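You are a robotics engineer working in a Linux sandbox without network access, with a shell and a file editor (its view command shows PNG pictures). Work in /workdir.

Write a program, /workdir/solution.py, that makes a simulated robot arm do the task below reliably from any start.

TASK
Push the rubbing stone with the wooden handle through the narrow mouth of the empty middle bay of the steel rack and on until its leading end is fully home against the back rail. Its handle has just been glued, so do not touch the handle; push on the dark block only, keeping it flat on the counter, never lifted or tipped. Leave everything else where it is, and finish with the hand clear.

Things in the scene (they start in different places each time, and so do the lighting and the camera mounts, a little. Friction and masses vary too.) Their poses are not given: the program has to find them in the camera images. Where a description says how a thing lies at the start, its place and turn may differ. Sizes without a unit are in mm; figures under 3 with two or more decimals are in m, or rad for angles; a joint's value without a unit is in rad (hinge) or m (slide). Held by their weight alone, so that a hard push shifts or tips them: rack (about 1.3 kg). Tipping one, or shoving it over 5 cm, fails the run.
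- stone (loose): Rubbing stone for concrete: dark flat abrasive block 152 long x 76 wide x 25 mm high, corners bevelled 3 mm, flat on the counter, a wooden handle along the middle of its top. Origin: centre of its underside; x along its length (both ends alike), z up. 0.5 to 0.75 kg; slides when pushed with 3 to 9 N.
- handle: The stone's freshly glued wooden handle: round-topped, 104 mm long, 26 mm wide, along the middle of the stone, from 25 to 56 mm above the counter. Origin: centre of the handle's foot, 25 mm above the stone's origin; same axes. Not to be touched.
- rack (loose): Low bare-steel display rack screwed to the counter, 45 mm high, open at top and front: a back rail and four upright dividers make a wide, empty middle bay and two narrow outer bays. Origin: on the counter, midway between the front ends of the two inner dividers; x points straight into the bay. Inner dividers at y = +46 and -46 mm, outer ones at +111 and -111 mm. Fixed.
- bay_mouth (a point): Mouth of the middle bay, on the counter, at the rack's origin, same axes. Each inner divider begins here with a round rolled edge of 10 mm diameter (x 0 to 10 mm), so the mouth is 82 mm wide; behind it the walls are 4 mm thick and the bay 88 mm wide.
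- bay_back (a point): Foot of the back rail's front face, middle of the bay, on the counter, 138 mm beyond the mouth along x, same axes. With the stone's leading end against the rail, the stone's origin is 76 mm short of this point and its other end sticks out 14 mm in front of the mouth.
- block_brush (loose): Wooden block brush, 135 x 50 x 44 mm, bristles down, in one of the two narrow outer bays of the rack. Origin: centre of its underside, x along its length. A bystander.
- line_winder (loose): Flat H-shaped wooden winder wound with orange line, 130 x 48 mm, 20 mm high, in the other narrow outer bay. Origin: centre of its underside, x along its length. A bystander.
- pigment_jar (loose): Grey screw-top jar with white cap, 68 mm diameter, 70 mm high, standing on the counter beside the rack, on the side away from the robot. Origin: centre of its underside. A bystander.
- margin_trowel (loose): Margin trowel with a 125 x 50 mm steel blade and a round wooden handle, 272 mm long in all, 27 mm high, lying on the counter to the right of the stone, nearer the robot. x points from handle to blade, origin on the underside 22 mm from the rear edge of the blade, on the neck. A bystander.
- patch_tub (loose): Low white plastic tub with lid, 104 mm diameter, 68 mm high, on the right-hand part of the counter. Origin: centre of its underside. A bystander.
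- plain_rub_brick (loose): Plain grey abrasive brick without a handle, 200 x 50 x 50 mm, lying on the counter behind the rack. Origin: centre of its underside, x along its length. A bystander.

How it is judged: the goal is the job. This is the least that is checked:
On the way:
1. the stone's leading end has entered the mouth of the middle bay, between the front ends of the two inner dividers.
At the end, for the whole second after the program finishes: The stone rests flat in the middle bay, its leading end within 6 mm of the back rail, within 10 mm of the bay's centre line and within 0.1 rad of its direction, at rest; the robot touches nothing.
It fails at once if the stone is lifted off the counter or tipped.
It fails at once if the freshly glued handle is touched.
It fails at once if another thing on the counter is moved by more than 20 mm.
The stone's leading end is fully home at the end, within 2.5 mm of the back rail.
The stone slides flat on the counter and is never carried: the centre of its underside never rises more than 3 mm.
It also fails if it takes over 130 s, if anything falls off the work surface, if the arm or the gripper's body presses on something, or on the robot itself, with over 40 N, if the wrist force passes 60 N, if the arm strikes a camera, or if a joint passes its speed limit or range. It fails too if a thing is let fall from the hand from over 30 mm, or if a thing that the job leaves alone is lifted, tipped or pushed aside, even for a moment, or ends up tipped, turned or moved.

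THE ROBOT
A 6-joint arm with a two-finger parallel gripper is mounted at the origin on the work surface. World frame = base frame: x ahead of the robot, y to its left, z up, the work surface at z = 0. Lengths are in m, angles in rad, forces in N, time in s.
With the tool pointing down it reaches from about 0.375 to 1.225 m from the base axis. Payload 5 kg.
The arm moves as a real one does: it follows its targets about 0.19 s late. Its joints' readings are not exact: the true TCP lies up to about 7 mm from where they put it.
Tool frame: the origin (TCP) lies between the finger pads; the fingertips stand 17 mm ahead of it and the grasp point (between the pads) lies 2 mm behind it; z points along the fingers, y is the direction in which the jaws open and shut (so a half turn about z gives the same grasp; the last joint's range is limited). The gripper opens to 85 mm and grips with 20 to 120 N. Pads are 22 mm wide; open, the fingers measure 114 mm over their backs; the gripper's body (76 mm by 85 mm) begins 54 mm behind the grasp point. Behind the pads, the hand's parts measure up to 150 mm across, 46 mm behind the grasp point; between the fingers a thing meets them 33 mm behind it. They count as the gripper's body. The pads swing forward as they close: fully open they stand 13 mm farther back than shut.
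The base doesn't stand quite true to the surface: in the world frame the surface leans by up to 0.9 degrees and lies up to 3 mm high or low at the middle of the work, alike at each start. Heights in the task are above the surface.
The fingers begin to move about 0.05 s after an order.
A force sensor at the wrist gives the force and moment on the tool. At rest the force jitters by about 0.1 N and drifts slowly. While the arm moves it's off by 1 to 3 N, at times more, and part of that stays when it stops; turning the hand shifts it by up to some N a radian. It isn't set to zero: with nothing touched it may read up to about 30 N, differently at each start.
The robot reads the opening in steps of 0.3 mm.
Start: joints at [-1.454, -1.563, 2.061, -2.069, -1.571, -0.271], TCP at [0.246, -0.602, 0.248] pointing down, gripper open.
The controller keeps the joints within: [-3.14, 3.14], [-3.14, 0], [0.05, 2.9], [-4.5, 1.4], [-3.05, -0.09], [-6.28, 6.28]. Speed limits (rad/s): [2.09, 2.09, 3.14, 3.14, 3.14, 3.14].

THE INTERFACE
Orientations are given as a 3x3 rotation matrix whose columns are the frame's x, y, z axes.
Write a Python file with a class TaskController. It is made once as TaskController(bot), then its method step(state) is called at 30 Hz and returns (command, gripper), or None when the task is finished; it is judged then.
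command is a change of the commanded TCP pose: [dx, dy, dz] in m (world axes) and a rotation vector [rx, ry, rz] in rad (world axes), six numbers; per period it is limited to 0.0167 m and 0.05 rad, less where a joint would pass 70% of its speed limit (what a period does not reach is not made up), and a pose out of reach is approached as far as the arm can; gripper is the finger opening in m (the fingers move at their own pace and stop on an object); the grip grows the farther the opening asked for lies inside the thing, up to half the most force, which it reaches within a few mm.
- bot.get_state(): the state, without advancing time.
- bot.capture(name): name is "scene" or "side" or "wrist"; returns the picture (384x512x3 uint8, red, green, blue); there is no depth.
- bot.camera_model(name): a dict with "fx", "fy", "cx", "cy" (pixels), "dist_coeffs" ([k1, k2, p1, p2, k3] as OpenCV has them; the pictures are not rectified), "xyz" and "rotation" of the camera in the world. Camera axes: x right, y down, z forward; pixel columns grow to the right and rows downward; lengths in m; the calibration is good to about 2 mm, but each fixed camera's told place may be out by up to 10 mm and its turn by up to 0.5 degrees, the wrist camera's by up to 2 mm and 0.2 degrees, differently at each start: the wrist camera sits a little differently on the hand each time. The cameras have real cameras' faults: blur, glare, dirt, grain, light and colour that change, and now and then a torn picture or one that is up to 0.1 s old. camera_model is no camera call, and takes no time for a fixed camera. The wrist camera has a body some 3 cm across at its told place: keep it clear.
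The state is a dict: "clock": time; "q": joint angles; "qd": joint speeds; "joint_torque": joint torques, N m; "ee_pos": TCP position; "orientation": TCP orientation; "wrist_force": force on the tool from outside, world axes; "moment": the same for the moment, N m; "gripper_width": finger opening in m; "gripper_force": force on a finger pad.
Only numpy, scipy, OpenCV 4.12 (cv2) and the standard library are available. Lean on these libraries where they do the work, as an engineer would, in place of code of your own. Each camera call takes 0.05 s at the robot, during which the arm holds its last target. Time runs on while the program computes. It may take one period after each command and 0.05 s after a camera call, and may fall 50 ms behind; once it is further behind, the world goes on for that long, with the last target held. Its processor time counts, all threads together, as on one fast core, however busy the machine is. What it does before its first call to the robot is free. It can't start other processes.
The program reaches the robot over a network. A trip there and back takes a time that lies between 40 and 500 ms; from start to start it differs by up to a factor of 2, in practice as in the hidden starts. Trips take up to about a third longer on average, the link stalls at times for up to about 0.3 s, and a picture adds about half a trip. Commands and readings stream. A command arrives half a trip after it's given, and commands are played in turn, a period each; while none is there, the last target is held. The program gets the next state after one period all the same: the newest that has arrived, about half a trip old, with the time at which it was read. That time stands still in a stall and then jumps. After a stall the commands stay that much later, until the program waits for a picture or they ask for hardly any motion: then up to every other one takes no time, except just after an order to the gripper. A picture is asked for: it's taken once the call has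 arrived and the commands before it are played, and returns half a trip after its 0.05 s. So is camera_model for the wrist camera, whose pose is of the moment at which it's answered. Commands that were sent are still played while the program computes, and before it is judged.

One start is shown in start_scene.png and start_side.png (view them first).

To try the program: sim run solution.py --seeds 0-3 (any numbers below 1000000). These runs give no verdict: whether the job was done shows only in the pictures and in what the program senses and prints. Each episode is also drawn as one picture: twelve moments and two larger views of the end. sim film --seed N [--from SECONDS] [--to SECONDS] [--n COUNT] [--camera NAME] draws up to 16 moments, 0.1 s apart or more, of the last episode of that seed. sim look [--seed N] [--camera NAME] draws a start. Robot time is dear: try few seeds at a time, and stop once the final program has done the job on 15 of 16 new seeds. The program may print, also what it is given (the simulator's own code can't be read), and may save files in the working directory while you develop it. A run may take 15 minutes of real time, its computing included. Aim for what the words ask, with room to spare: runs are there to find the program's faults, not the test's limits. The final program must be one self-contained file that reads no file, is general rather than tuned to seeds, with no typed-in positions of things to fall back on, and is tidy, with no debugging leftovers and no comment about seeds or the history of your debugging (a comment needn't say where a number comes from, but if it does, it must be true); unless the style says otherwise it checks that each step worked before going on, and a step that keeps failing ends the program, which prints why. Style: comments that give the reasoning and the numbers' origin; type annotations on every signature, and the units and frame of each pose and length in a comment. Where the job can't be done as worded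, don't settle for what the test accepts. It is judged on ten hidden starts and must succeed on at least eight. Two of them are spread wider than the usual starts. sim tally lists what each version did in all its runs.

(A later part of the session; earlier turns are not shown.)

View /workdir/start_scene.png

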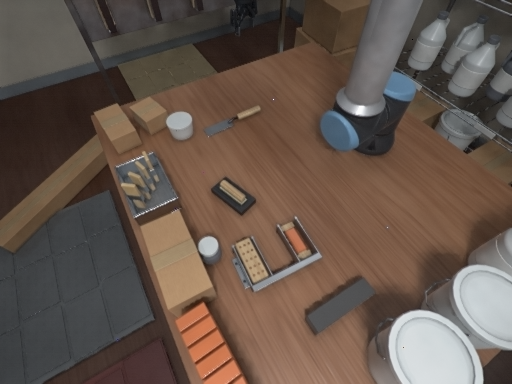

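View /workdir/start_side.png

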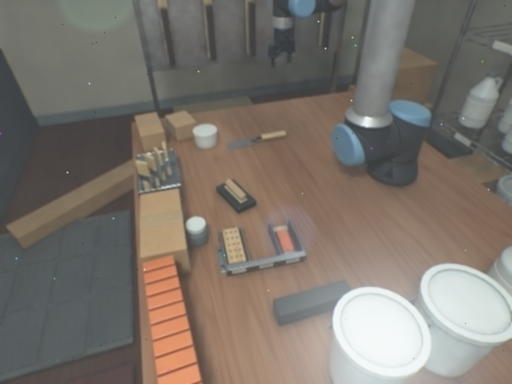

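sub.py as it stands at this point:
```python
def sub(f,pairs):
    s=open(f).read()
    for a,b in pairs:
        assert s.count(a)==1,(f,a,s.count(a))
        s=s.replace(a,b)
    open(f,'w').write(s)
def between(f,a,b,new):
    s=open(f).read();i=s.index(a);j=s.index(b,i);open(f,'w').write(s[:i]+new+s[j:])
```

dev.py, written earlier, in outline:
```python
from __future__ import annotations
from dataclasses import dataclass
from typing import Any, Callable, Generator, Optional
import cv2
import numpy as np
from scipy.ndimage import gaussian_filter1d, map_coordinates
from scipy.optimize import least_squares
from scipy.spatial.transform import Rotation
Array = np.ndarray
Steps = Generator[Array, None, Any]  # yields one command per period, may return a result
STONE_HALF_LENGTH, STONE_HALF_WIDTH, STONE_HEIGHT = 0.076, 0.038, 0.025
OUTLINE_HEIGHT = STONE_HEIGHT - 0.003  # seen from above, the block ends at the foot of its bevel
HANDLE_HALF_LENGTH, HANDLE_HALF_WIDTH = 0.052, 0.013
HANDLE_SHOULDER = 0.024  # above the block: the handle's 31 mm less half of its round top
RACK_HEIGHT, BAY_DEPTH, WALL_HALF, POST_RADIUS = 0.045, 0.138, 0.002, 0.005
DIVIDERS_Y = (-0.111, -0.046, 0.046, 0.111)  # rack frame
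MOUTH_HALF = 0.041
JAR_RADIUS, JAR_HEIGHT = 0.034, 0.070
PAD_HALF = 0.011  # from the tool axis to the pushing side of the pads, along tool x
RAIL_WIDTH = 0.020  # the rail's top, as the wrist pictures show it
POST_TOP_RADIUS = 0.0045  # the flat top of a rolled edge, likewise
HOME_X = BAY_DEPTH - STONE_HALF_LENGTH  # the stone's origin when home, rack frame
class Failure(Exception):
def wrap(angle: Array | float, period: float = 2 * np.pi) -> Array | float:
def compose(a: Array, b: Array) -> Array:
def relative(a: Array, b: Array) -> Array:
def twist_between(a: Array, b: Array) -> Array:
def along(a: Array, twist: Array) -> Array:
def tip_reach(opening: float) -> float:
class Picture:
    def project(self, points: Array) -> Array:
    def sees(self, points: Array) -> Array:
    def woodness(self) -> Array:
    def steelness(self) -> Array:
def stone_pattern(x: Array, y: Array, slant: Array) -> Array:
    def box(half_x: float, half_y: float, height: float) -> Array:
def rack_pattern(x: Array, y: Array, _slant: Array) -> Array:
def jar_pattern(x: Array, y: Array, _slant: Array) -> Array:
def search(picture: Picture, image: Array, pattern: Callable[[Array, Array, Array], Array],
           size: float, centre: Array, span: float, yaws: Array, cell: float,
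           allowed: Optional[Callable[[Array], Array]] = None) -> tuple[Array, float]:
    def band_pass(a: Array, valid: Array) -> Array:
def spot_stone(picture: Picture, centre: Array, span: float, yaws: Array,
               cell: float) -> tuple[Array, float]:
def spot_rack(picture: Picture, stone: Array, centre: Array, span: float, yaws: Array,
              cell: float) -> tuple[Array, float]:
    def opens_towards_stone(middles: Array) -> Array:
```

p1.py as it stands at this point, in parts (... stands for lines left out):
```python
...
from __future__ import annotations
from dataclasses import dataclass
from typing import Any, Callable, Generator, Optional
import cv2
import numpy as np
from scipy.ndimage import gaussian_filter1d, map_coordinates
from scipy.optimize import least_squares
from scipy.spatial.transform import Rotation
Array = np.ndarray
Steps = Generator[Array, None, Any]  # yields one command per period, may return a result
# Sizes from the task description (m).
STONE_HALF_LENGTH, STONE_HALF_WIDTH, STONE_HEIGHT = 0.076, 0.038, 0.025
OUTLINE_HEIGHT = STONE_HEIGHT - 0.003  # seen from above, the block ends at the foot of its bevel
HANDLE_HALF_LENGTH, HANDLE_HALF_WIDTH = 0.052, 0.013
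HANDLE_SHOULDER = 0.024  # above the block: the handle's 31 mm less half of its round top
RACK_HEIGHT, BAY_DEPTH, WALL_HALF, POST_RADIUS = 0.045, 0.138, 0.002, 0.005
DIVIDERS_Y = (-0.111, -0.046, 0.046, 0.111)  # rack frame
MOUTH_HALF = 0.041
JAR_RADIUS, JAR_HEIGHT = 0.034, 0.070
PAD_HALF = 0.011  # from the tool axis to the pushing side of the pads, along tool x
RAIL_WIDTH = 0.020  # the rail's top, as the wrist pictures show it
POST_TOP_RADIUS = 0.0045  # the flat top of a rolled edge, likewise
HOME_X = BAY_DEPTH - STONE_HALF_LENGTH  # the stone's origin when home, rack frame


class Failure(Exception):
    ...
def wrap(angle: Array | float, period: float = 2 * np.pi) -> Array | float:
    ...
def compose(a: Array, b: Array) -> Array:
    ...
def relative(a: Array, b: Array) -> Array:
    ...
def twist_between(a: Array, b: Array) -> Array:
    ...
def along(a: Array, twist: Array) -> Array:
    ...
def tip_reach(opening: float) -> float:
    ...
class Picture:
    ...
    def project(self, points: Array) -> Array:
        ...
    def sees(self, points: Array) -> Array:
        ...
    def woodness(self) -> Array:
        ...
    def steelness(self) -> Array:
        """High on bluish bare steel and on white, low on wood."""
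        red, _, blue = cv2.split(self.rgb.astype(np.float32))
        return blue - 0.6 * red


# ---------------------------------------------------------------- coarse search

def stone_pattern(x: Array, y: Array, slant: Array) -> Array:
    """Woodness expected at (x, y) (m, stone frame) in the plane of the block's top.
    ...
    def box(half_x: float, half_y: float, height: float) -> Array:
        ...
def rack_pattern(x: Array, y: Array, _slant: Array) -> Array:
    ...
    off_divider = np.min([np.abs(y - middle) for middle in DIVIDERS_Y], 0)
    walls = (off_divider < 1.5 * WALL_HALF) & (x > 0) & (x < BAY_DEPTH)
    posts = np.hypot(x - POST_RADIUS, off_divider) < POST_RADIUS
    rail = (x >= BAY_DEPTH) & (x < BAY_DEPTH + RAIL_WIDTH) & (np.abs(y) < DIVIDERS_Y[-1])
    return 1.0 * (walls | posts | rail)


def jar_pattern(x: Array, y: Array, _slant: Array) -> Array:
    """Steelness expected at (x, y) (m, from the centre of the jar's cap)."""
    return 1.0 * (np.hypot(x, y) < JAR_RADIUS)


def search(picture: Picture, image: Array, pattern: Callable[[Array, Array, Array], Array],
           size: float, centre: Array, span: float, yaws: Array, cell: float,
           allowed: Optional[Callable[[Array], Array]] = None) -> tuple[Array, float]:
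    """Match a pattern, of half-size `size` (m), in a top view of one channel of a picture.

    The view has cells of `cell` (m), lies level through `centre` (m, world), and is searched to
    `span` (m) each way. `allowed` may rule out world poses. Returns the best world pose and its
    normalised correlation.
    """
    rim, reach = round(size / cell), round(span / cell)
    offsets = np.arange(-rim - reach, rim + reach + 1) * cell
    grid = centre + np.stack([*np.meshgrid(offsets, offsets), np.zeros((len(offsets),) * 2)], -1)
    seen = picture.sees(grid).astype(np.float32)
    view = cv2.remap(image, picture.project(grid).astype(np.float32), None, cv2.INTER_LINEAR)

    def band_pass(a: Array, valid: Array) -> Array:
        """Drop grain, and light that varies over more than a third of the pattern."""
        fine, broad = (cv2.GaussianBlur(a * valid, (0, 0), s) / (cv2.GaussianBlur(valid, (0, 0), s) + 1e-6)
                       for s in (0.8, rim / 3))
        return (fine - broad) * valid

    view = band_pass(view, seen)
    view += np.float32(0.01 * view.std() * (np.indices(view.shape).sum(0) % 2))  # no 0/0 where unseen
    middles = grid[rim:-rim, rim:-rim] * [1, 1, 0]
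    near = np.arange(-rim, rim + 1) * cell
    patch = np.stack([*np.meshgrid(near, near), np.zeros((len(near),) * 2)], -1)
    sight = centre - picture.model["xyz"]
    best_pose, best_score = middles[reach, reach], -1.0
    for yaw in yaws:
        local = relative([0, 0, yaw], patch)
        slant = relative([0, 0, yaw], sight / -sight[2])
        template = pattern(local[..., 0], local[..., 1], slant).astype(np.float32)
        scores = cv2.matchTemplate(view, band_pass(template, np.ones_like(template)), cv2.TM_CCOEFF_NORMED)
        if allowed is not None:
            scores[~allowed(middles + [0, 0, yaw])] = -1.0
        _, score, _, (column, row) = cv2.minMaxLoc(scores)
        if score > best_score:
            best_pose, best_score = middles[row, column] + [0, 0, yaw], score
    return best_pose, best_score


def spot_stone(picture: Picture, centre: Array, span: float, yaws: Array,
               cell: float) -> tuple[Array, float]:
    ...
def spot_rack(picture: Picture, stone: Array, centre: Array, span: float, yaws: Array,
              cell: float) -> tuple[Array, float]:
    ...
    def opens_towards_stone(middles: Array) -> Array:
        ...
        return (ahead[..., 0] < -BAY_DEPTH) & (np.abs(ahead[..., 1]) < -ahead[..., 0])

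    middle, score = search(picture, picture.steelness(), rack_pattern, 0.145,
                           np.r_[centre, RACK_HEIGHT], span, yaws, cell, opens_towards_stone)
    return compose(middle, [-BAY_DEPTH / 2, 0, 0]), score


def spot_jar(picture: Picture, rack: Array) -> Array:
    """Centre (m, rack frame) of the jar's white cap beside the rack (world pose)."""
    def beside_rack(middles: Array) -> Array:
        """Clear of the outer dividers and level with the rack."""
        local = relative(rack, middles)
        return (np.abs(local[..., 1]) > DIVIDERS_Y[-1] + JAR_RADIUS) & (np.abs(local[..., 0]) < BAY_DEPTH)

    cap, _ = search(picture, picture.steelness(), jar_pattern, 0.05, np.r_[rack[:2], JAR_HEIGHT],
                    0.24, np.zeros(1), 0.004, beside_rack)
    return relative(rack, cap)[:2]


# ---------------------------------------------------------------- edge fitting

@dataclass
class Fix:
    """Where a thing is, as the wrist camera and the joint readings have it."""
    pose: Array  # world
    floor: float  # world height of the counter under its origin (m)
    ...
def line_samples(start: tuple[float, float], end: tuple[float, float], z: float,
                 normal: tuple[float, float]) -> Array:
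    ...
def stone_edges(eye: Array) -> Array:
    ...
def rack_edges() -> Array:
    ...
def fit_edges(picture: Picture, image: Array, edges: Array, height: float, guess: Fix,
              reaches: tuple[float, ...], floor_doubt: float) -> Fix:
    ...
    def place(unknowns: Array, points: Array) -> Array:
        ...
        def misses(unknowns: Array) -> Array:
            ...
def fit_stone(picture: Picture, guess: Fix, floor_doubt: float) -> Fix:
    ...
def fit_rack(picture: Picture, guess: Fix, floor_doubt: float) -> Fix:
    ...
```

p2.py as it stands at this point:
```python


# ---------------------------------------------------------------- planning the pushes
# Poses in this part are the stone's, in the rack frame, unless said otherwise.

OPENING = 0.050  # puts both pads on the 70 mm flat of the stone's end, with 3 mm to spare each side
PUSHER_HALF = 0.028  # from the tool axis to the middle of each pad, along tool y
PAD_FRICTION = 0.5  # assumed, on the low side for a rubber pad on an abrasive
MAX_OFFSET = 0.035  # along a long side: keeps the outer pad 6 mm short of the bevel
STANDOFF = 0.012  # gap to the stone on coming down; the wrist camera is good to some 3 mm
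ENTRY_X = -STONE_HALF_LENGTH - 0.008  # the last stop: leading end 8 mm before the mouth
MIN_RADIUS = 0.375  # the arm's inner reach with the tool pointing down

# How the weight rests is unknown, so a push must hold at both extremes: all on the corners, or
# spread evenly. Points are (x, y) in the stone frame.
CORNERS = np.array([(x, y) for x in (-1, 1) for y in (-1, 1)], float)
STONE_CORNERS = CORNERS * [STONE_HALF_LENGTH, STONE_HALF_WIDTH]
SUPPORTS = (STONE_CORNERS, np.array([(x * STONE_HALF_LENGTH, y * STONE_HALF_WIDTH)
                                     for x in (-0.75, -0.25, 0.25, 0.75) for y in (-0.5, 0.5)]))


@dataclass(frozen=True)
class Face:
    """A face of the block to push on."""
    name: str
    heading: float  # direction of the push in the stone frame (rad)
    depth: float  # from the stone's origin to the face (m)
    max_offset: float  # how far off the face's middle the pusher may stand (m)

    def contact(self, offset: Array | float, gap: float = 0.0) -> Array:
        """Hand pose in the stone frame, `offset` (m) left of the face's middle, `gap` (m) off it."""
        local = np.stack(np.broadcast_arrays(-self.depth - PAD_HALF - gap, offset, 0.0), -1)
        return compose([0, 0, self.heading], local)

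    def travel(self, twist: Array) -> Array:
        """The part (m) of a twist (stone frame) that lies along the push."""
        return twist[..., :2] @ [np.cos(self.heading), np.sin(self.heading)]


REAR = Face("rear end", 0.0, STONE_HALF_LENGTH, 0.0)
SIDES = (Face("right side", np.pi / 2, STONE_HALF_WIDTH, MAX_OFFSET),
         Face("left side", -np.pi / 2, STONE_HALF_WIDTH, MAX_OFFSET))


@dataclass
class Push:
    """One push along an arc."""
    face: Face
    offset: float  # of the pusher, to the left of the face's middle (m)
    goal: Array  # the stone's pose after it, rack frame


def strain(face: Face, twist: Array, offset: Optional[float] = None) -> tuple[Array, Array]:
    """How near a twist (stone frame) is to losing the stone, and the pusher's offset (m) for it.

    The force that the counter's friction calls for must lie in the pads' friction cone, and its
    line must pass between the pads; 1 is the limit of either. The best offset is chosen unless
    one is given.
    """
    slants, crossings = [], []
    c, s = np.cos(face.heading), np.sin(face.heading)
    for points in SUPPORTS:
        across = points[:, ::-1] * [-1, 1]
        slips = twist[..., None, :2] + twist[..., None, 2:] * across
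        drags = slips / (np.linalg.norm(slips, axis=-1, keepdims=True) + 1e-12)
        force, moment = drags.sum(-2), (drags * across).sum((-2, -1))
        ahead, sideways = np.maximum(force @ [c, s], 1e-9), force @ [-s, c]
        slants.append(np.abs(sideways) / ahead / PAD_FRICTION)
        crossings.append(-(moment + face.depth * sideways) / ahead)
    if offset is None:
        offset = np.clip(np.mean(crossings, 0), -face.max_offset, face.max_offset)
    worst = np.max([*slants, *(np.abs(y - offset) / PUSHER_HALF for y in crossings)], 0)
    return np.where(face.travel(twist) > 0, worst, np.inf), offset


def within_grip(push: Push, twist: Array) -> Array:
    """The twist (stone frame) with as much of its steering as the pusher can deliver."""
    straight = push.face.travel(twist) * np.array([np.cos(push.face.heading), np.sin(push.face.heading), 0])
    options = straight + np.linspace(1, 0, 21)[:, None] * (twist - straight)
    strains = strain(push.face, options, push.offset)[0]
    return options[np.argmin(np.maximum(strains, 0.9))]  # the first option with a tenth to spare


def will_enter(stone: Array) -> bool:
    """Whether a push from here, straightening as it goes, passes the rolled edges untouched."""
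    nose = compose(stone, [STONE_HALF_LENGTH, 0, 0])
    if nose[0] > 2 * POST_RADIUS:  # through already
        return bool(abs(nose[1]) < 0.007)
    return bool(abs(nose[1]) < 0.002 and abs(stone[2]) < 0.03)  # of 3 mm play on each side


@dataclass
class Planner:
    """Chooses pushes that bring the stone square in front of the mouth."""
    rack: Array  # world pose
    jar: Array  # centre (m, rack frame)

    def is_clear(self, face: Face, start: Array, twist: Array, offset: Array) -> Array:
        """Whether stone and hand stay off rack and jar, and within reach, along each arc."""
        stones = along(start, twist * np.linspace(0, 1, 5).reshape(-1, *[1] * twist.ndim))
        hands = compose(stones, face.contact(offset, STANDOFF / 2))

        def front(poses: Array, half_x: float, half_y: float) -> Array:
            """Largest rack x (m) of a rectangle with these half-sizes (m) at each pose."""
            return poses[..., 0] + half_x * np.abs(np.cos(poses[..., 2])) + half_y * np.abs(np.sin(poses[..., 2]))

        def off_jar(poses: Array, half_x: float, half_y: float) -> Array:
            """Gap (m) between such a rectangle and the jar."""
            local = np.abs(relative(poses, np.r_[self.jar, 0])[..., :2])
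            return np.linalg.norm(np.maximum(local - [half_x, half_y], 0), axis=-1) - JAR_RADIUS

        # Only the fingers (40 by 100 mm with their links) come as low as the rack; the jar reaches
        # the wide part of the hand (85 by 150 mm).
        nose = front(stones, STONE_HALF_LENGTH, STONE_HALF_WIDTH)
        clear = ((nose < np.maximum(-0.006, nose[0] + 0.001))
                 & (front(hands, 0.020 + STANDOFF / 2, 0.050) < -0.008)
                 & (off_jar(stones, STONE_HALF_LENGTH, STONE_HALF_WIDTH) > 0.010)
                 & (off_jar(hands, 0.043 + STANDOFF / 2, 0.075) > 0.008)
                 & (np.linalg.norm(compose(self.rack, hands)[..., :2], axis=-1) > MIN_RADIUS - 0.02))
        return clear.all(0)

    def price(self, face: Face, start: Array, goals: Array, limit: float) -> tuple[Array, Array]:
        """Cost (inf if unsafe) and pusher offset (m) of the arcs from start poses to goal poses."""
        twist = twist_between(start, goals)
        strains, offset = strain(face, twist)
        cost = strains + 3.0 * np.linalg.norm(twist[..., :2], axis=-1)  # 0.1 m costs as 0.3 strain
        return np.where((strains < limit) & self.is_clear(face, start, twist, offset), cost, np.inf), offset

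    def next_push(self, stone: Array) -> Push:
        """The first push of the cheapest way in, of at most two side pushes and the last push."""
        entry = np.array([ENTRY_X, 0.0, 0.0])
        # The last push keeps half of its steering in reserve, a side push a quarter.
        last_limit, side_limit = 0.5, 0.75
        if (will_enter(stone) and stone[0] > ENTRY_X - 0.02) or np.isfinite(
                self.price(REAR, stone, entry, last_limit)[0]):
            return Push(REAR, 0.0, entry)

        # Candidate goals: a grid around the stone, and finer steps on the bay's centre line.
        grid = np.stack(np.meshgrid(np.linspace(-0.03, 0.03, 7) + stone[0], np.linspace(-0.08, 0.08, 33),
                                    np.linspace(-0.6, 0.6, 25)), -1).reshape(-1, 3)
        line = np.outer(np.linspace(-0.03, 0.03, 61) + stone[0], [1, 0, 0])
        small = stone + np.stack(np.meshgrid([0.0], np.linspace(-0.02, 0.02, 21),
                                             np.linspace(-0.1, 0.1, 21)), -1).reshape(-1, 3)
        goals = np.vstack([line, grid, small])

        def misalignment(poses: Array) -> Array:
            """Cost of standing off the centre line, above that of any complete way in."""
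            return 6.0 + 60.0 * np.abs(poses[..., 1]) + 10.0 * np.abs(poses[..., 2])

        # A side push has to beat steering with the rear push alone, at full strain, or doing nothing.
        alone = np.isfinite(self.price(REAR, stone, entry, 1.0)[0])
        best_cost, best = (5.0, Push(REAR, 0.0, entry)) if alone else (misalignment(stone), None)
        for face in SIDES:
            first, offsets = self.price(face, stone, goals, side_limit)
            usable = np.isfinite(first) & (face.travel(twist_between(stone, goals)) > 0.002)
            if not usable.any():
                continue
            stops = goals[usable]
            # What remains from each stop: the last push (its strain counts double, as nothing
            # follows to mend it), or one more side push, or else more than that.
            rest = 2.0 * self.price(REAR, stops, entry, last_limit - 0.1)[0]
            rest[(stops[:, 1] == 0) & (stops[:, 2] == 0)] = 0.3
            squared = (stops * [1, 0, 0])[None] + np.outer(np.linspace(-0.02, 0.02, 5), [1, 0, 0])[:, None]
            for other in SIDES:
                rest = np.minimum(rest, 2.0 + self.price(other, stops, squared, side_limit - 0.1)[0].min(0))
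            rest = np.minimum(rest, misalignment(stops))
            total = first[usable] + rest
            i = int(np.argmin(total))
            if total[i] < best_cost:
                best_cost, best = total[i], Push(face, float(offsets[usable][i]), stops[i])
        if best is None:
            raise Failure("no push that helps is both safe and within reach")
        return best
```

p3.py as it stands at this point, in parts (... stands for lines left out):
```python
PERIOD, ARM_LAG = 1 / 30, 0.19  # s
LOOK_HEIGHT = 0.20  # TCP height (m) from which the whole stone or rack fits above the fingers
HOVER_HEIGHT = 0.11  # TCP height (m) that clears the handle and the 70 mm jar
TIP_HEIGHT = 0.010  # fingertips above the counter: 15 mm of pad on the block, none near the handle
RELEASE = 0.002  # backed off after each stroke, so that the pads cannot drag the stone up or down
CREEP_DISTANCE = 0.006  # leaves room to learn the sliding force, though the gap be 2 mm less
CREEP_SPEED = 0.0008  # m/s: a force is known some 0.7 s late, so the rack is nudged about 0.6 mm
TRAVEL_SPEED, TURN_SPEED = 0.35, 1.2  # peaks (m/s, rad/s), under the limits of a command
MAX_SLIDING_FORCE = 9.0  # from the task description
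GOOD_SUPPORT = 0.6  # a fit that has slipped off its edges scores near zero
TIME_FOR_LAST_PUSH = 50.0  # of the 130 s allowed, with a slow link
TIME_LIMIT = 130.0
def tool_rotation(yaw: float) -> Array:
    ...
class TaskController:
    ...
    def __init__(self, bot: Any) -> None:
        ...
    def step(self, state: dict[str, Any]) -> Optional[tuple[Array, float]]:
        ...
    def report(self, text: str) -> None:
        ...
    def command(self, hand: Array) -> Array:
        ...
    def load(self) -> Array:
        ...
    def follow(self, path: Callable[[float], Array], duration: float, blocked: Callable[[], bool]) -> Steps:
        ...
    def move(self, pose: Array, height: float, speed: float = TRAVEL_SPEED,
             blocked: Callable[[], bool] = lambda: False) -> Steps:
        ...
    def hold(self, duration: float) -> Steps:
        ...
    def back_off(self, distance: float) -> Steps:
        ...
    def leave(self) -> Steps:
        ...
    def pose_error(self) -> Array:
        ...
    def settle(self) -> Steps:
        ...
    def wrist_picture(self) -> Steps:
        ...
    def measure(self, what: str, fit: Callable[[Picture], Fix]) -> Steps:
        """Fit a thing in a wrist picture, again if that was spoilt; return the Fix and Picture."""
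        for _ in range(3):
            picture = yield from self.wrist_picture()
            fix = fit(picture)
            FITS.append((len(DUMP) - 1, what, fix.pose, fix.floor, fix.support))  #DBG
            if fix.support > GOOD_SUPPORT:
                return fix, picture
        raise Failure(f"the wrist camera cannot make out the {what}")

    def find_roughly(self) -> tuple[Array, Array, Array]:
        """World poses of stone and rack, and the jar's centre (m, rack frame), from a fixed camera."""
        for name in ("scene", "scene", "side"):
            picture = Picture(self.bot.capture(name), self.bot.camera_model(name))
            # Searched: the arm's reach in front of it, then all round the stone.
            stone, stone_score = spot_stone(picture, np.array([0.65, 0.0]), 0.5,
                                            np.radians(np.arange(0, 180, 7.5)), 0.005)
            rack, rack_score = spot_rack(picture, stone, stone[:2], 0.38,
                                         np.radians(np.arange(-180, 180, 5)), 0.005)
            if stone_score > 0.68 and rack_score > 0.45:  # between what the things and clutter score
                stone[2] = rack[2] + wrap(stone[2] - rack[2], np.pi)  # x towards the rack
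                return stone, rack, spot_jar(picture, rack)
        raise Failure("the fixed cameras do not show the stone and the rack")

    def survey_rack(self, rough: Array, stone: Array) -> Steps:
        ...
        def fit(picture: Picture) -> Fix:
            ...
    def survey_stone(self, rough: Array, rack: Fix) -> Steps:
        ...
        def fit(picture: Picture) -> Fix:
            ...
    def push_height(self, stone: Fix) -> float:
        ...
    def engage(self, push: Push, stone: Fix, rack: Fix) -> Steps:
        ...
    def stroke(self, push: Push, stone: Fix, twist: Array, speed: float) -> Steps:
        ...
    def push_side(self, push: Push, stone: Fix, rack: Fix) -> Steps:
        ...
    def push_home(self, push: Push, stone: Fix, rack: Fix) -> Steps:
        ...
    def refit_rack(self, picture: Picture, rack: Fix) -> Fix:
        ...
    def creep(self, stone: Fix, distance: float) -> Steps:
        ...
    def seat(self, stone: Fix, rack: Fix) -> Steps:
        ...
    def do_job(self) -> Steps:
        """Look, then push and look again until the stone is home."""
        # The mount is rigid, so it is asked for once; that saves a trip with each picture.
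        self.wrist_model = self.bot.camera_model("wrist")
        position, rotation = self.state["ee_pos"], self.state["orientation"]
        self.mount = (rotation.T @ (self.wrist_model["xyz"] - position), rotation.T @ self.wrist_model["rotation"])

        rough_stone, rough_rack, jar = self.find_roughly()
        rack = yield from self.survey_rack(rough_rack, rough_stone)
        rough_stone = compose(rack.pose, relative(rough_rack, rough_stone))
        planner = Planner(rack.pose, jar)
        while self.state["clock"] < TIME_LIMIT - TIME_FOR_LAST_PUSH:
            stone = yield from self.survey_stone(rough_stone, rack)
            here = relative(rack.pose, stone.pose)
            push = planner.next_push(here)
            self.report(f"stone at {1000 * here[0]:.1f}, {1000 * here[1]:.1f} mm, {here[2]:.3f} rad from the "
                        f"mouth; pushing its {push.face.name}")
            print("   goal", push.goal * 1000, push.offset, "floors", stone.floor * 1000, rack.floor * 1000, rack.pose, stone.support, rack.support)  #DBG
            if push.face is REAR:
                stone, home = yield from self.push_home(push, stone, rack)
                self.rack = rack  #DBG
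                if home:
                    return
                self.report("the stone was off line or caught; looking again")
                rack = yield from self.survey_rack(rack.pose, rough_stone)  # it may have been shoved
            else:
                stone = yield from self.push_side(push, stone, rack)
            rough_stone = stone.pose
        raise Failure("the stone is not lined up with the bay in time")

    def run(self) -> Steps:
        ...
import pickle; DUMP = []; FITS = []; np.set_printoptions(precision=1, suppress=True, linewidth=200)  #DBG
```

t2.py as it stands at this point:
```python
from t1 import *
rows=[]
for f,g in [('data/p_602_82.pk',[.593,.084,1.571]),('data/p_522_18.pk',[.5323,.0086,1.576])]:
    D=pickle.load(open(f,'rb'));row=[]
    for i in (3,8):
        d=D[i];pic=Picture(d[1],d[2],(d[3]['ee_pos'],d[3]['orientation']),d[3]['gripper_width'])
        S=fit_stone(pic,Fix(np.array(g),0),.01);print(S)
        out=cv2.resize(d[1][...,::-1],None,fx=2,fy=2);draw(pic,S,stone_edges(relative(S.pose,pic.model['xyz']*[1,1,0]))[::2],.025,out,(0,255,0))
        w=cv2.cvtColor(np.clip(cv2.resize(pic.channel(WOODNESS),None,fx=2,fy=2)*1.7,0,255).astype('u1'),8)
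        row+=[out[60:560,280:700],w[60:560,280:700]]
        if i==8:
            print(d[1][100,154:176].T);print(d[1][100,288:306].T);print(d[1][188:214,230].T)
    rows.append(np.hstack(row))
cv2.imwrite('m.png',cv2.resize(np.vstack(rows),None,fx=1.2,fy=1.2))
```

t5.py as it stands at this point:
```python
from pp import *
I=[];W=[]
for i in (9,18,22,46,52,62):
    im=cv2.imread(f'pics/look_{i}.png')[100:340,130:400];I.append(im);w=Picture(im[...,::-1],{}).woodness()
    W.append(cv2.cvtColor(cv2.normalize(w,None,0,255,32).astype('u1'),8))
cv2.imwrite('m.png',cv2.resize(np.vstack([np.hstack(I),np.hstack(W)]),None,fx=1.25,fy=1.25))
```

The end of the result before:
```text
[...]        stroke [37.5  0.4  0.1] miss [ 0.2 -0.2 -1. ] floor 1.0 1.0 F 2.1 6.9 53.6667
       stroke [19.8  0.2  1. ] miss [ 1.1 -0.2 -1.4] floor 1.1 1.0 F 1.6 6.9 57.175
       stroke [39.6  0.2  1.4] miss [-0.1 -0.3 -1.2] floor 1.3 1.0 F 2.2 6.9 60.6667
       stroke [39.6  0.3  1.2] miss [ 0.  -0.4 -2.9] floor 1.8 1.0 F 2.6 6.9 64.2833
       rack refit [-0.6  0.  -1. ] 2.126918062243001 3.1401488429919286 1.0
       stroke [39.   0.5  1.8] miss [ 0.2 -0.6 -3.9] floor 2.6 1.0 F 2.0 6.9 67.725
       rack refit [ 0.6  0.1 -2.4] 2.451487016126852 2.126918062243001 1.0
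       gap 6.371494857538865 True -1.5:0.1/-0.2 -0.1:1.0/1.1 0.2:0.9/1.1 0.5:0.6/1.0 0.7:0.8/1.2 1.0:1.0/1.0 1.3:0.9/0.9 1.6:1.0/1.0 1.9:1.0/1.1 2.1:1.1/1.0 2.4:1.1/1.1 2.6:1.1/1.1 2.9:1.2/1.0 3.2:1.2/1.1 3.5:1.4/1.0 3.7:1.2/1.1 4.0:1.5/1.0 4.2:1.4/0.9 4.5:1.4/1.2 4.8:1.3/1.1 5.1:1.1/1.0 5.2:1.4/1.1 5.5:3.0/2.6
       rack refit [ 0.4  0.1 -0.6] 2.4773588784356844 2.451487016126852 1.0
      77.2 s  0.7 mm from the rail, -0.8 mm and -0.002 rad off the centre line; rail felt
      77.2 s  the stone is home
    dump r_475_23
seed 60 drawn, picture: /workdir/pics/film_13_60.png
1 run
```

```bash
cd /workdir; python3 - <<'E'
from sub import *
sub('p1.py',[
('JAR_RADIUS, JAR_HEIGHT = 0.034, 0.070\n','''JAR_RADIUS, JAR_HEIGHT, TUB_RADIUS, TUB_HEIGHT = 0.034, 0.070, 0.052, 0.068
TROWEL_HALF_LENGTH, TROWEL_HEIGHT, BLADE_LENGTH, BLADE_HALF_WIDTH = 0.136, 0.027, 0.125, 0.025
'''),
('MOUTH_HALF = 0.041\n',''),
('''        return blue - 0.6 * red
''','''        return blue - 0.6 * red

    def paleness(self) -> Array:
        """High on steel and on pale wood, low on the reddish counter."""
        red, green, _ = cv2.split(np.log(self.rgb.astype(np.float32) + 20))
        return green - 0.85 * red
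'''),
])
between('p1.py','def jar_pattern','def search','''def trowel_pattern(x: Array, y: Array, _slant: Array) -> Array:
    """Paleness expected at (x, y) (m, from the middle of the trowel, x towards its blade)."""
    blade = (x > TROWEL_HALF_LENGTH - BLADE_LENGTH) & (np.abs(y) < BLADE_HALF_WIDTH)
    grip = np.abs(y) < TROWEL_HEIGHT / 2
    return (np.abs(x) < TROWEL_HALF_LENGTH) * np.maximum(blade, 0.6 * grip)


''')
between('p1.py','def spot_jar','# ---------------------------------------------------------------- edge fitting','''def spot_bystanders(picture: Picture, rack: Array, stone: Array) -> Array:
    """Discs that cover the jar, tub and trowel, given world poses of rack and stone in this picture.

    Rows are (x, y, radius, height) in m, rack frame. A thing too far off to matter may be missed.
    """
    def beside_rack(poses: Array) -> Array:
        """Clear of the outer dividers and level with the rack."""
        local = relative(rack, poses)
        return (np.abs(local[..., 1]) > DIVIDERS_Y[-1] + JAR_RADIUS) & (np.abs(local[..., 0]) < BAY_DEPTH)

    def behind_stone(poses: Array) -> Array:
        """Farther from the rack than the stone is."""
        return relative(rack, poses)[..., 0] < relative(rack, stone)[0] - STONE_HALF_WIDTH

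    discs = []
    for radius, height, near, allowed in ((JAR_RADIUS, JAR_HEIGHT, rack, beside_rack),
                                          (TUB_RADIUS, TUB_HEIGHT, stone, behind_stone)):
        lid, score = search(picture, picture.steelness(), lambda x, y, _: 1.0 * (np.hypot(x, y) < radius),
                            1.5 * radius, np.r_[near[:2], height], 0.32, np.zeros(1), 0.004, allowed)
        SC.append(score)  #DBG
        if score > 0.6:
            discs.append([*relative(rack, lid)[:2], radius, height])
    trowel, score = search(picture, picture.paleness(), trowel_pattern, 0.16, np.r_[stone[:2], TROWEL_HEIGHT / 3],
                           0.32, np.radians(np.arange(0, 360, 5)), 0.005, behind_stone)
    SC.append(score)  #DBG
    if score > 0.4:
        for x in np.linspace(-0.9, 0.85, 14) * TROWEL_HALF_LENGTH:
            on_blade = x > TROWEL_HALF_LENGTH - BLADE_LENGTH + BLADE_HALF_WIDTH  # which lies flat
            size = (BLADE_HALF_WIDTH, 0.0) if on_blade else (TROWEL_HEIGHT / 2, TROWEL_HEIGHT)
            discs.append([*relative(rack, compose(trowel, [x, 0, 0]))[:2], *size])
    return np.reshape(discs, (-1, 4))
SC = []  #DBG


''')
sub('p2.py',[
('''    jar: Array  # centre (m, rack frame)''','''    bystanders: Array  # discs, as spot_bystanders gives them'''),
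('stay off rack and jar,','stay off rack and bystanders,'),
])
between('p2.py','        def off_jar','        return clear.all(0)','''        def gap(poses: Array, half_x: float, half_y: float, above: float) -> Array:
            """Least gap (m) from such a rectangle to the bystanders that reach `above` (m)."""
            discs = self.bystanders[self.bystanders[:, 3] >= above]
            local = np.abs(relative(poses[..., None, :], discs[:, :3] * [1, 1, 0])[..., :2])
            gaps = np.linalg.norm(np.maximum(local - [half_x, half_y], 0), axis=-1) - discs[:, 2]
            return gaps.min(-1, initial=np.inf)

        # Only the fingers (40 by 100 mm with their links) come as low as rack and trowel; jar and
        # tub reach the wide part of the hand (85 by 150 mm). The stone may stay as near to a
        # thing as it already is.
        block = (STONE_HALF_LENGTH, STONE_HALF_WIDTH)
        fingers, body = (0.020 + STANDOFF / 2, 0.050), (0.043 + STANDOFF / 2, 0.075)
        nose, room = front(stones, *block), gap(stones, *block, 0.0)
        clear = ((nose < np.maximum(-MARGIN, nose[0] + 0.001)) & (room > np.minimum(MARGIN, room[0] - 0.001))
                 & (front(hands, *fingers) < -MARGIN) & (gap(hands, *fingers, TROWEL_HEIGHT) > MARGIN)
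                 & (gap(hands, *body, TUB_HEIGHT) > MARGIN)
                 & (np.linalg.norm(compose(self.rack, hands)[..., :2], axis=-1) > MIN_RADIUS))
''')
between('p2.py','        return np.where((strains < limit)','    def next_push','''        holds = strains < limit
        clear = np.zeros_like(holds)
        clear[holds] = self.is_clear(face, np.broadcast_to(start, twist.shape)[holds], twist[holds], offset[holds])
        return np.where(clear, cost, np.inf), offset

''')
sub('p2.py',[
("MIN_RADIUS = 0.375  # the arm's inner reach with the tool pointing down","MARGIN = 0.008  # kept from other things, for the error of the fixed camera\nMIN_RADIUS = 0.355  # of the TCP: 20 mm inside the arm's stated inner reach, which is only approximate"),
('np.linspace(0, 1, 5).reshape(-1, *[1] * twist.ndim))','np.linspace(0, 1, 5)[:, None, None])'),
('''np.isfinite(
                self.price(REAR, stone, entry, last_limit)[0]):''','''self.rear_push_reaches(stone, last_limit):'''),
('''        alone = np.isfinite(self.price(REAR, stone, entry, 1.0)[0])
        best_cost, best = (5.0, Push(REAR, 0.0, entry)) if alone else (misalignment(stone), None)
''','''        best_cost, best = (5.0, LAST_PUSH) if self.rear_push_reaches(stone, 1.0) else (misalignment(stone), None)
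'''),
('''        entry = np.array([ENTRY_X, 0.0, 0.0])
''',''),
('return Push(REAR, 0.0, entry)','return LAST_PUSH'),
('self.price(REAR, stops, entry,','self.price(REAR, stops, LAST_PUSH.goal,'),
('''    def next_push''','''    def rear_push_reaches(self, stone: Array, limit: float) -> bool:
        """Whether the last push alone gets the stone to the mouth, within this strain."""
        return bool(np.isfinite(self.price(REAR, stone[None], LAST_PUSH.goal, limit)[0][0]))

    def next_push'''),
('''def strain(''','''LAST_PUSH = Push(REAR, 0.0, np.array([ENTRY_X, 0.0, 0.0]))  # and from there straight on


def strain('''),
('''            rest[(stops[:, 1] == 0) & (stops[:, 2] == 0)] = 0.3
''','''            rest[(stops[:, 1] == 0) & (stops[:, 2] == 0) & (stops[:, 0] >= ENTRY_X)] = 0.3  # square and near
'''),
])
sub('p3.py',[
("and the jar's centre (m, rack frame), from","and the bystanders' discs, from"),
('spot_jar(picture, rack)','spot_bystanders(picture, rack, stone)'),
('rough_rack, jar =','rough_rack, bystanders ='),('Planner(rack.pose, jar)','Planner(rack.pose, bystanders)'),
('''        """Fit a thing in a wrist picture, again if that was spoilt; return the Fix and Picture."""
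        for _ in range(3):''','''        """Fit a thing in a wrist picture; return the Fix and the Picture."""
        for _ in range(4):'''),
('''                return fix, picture
''','''                return fix, picture
            self.report(f"poor view of the {what}; trying from a little farther back")
            yield from self.back_off(0.006)  # moves the hand's shadow and any dirt off the edges
'''),
])
E
cat p1.py p2.py p3.py > dev.py; cat > t8.py <<'E'
from dev import *
import time,collections
np.set_printoptions(precision=2)
m=pickle.load(open('data/p_522_18.pk','rb'))[0][2];outs=[];Q=[]
for i in list(range(1,7))+list(range(8,66)):
    im=cv2.imread(f'pics/look_{i}.png');sc=Picture(im[...,::-1].copy(),m)
    s,a=spot_stone(sc,np.array([.65,0]),.5,np.radians(np.arange(0,180,7.5)),.005)
    r,b=spot_rack(sc,s,s[:2],.38,np.radians(np.arange(-180,180,5)),.005)
    SC.clear();B=spot_bystanders(sc,r,s);q=relative(r,s);q[2]=wrap(q[2],np.pi);Q.append((r,B,q))
    h=compose(q,REAR.contact(0,.006));L=np.abs(relative(h,B[:,:3]*[1,1,0])[:,:2]);g=np.linalg.norm(np.maximum(L-[.026,.05],0),axis=1)-B[:,2]
    P=Planner(r,B);seq=[];t=time.time()
    try:
      for k in range(5):
        p=P.next_push(q);seq.append(p.face.name[:2]);q=p.goal
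        if p.face is REAR:break
    except Failure: seq.append('FAIL')
    print(i,np.array(SC),[round(1000*g[B[:,3]==z].min(initial=1)) for z in (.068,.027,0)],seq,round(time.time()-t,2))
    for d in B:
        c=compose(r,[d[0],d[1],0]);A=np.linspace(0,6.28,16)
        cv2.polylines(im,[sc.project(np.c_[c[0]+d[2]*np.cos(A),c[1]+d[2]*np.sin(A),0*A+(d[3] if d[3]>.05 else d[3]/2)]).round().astype('i4')],True,(0,255,0))
    outs.append(im[80:290,140:330])
cv2.imwrite('m.png',np.vstack([np.hstack((outs+outs)[i:i+11]) for i in range(0,66,11)]));pickle.dump(Q,open('Q.pk','wb'))
E
python3 t8.py
```

View /workdir/m.png

```text
1 [0.93 0.46 0.64] [1000, -14, 20] ['ri', 'le', 'ri', 'ri', 'ri'] 0.25
2 [0.85 0.6  0.81] [217, 118, 102] ['ri', 'le', 're'] 0.21
3 [0.86 0.79 0.75] [184, 198, 160] ['ri', 're'] 0.08
4 [0.85 0.91 0.72] [148, 172, 115] ['ri', 're'] 0.09
5 [0.88 0.82 0.79] [192, 114, 91] ['ri', 're'] 0.07
6 [0.85 0.44 0.79] [1000, 132, 68] ['le', 're'] 0.1
8 [0.84 0.49 0.6 ] [1000, -14, 19] ['ri', 'ri', 'le', 'ri', 'le'] 0.16
9 [0.91 0.43 0.71] [1000, -14, 21] ['le', 'FAIL'] 0.07
10 [0.9  0.45 0.37] [1000, 1000, 1000] ['ri', 're'] 0.05
11 [0.87 0.43 0.73] [1000, 181, 172] ['le', 're'] 0.09
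12 [0.86 0.86 0.65] [151, 123, 80] ['re'] 0.0
13 [0.84 0.91 0.74] [219, 6, 34] ['ri', 'le', 're'] 0.15
14 [0.86 0.94 0.87] [186, 126, 81] ['ri', 're'] 0.09
15 [0.85 0.82 0.89] [184, 146, 123] ['ri', 're'] 0.12
16 [0.88 0.48 0.68] [1000, -14, 14] ['ri', 'le', 'ri', 'le', 'ri'] 0.17
17 [0.91 0.41 0.8 ] [1000, 163, 139] ['ri', 're'] 0.11
18 [0.88 0.43 0.49] [1000, -14, -25] ['le', 'ri', 'ri', 're'] 0.23
19 [0.89 0.45 0.65] [1000, -14, 11] ['ri', 'le', 'le', 'le', 'ri'] 0.31
20 [0.86 0.45 0.67] [1000, -14, 14] ['le', 'ri', 'le', 'ri', 'ri'] 0.17
21 [0.88 0.44 0.51] [1000, 182, 206] ['le', 're'] 0.11
22 [0.89 0.7  0.79] [180, 160, 137] ['ri', 're'] 0.08
23 [0.86 0.83 0.76] [231, 127, 124] ['re'] 0.0
24 [0.85 0.79 0.74] [43, 50, 5] ['le', 'ri', 're'] 0.23
25 [0.85 0.49 0.78] [1000, 141, 107] ['le', 'ri', 're'] 0.14
26 [0.83 0.78 0.83] [183, 104, 100] ['ri', 'le', 're'] 0.23
27 [0.82 0.93 0.8 ] [120, 85, 73] ['re'] 0.0
28 [0.86 0.92 0.81] [80, 157, 119] ['ri', 're'] 0.12
29 [0.82 0.72 0.6 ] [215, -14, 10] ['ri', 'le', 'ri', 'ri', 'ri'] 0.3
30 [0.89 0.61 0.71] [237, -14, 10] ['le', 'ri', 'le', 'le', 'ri'] 0.35
31 [0.84 0.82 0.8 ] [105, 37, 2] ['ri', 're'] 0.11
32 [0.91 0.6  0.58] [63, -14, 22] ['le', 'FAIL'] 0.07
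33 [0.9  0.46 0.61] [1000, -14, 9] ['le', 'ri', 'le', 'le', 'ri'] 0.25
34 [0.86 0.41 0.73] [1000, -14, 14] ['le', 'FAIL'] 0.07
35 [0.84 0.88 0.75] [156, 92, 46] ['ri', 're'] 0.1
36 [0.88 0.48 0.76] [1000, 177, 160] ['le', 're'] 0.06
37 [0.87 0.88 0.65] [22, 222, 137] ['le', 'ri', 'le', 'le', 'ri'] 0.5
38 [0.87 0.84 0.65] [84, 257, 166] ['ri', 'le', 're'] 0.19
39 [0.85 0.36 0.66] [1000, -14, 10] ['ri', 'le', 'ri', 'ri', 'le'] 0.29
40 [0.88 0.47 0.63] [1000, -14, 5] ['le', 'ri', 'le', 'le', 'le'] 0.24
41 [0.84 0.48 0.69] [1000, 159, 176] ['le', 're'] 0.09
42 [0.86 0.46 0.78] [1000, 138, 121] ['le', 're'] 0.09
43 [0.88 0.86 0.83] [199, 174, 155] ['ri', 're'] 0.06
44 [0.89 0.55 0.67] [1000, 236, 155] ['le', 're'] 0.1
45 [0.82 0.87 0.84] [102, 138, 116] ['ri', 're'] 0.11
46 [0.83 0.8  0.66] [167, 113, 100] ['le', 're'] 0.07
47 [0.82 0.88 0.72] [72, 120, 31] ['le', 're'] 0.11
48 [0.87 0.88 0.72] [197, 175, 139] ['ri', 're'] 0.13
49 [0.83 0.54 0.61] [1000, -14, 5] ['le', 'ri', 'ri', 'ri', 'ri'] 0.31
50 [0.82 0.78 0.58] [82, 175, 77] ['le', 're'] 0.1
51 [0.86 0.51 0.48] [1000, -14, 6] ['le', 'ri', 'ri', 'ri', 'ri'] 0.25
52 [0.87 0.44 0.75] [1000, 134, 124] ['le', 're'] 0.09
53 [0.89 0.49 0.74] [1000, 181, 140] ['le', 're'] 0.08
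54 [0.87 0.45 0.71] [1000, 180, 133] ['ri', 're'] 0.09
55 [0.86 0.74 0.8 ] [154, 196, 116] ['le', 're'] 0.09
56 [0.89 0.87 0.73] [208, 173, 159] ['ri', 're'] 0.07
57 [0.88 0.5  0.58] [1000, -14, 25] ['FAIL'] 0.02
58 [0.86 0.91 0.85] [129, 157, 98] ['ri', 're'] 0.09
59 [0.82 0.49 0.74] [1000, 103, 72] ['ri', 're'] 0.09
60 [0.9  0.43 0.71] [1000, -14, 15] ['ri', 'le', 'le', 'le', 'ri'] 0.15
61 [0.87 0.47 0.61] [1000, -14, 16] ['le', 'ri', 'le', 'le', 'ri'] 0.29
62 [0.79 0.95 0.79] [180, 130, 102] ['ri', 'le', 're'] 0.18
63 [0.89 0.5  0.83] [1000, 148, 146] ['le', 're'] 0.07
64 [0.85 0.55 0.77] [1000, 155, 130] ['le', 're'] 0.08
65 [0.86 0.49 0.8 ] [1000, 192, 181] ['ri', 're'] 0.09
```

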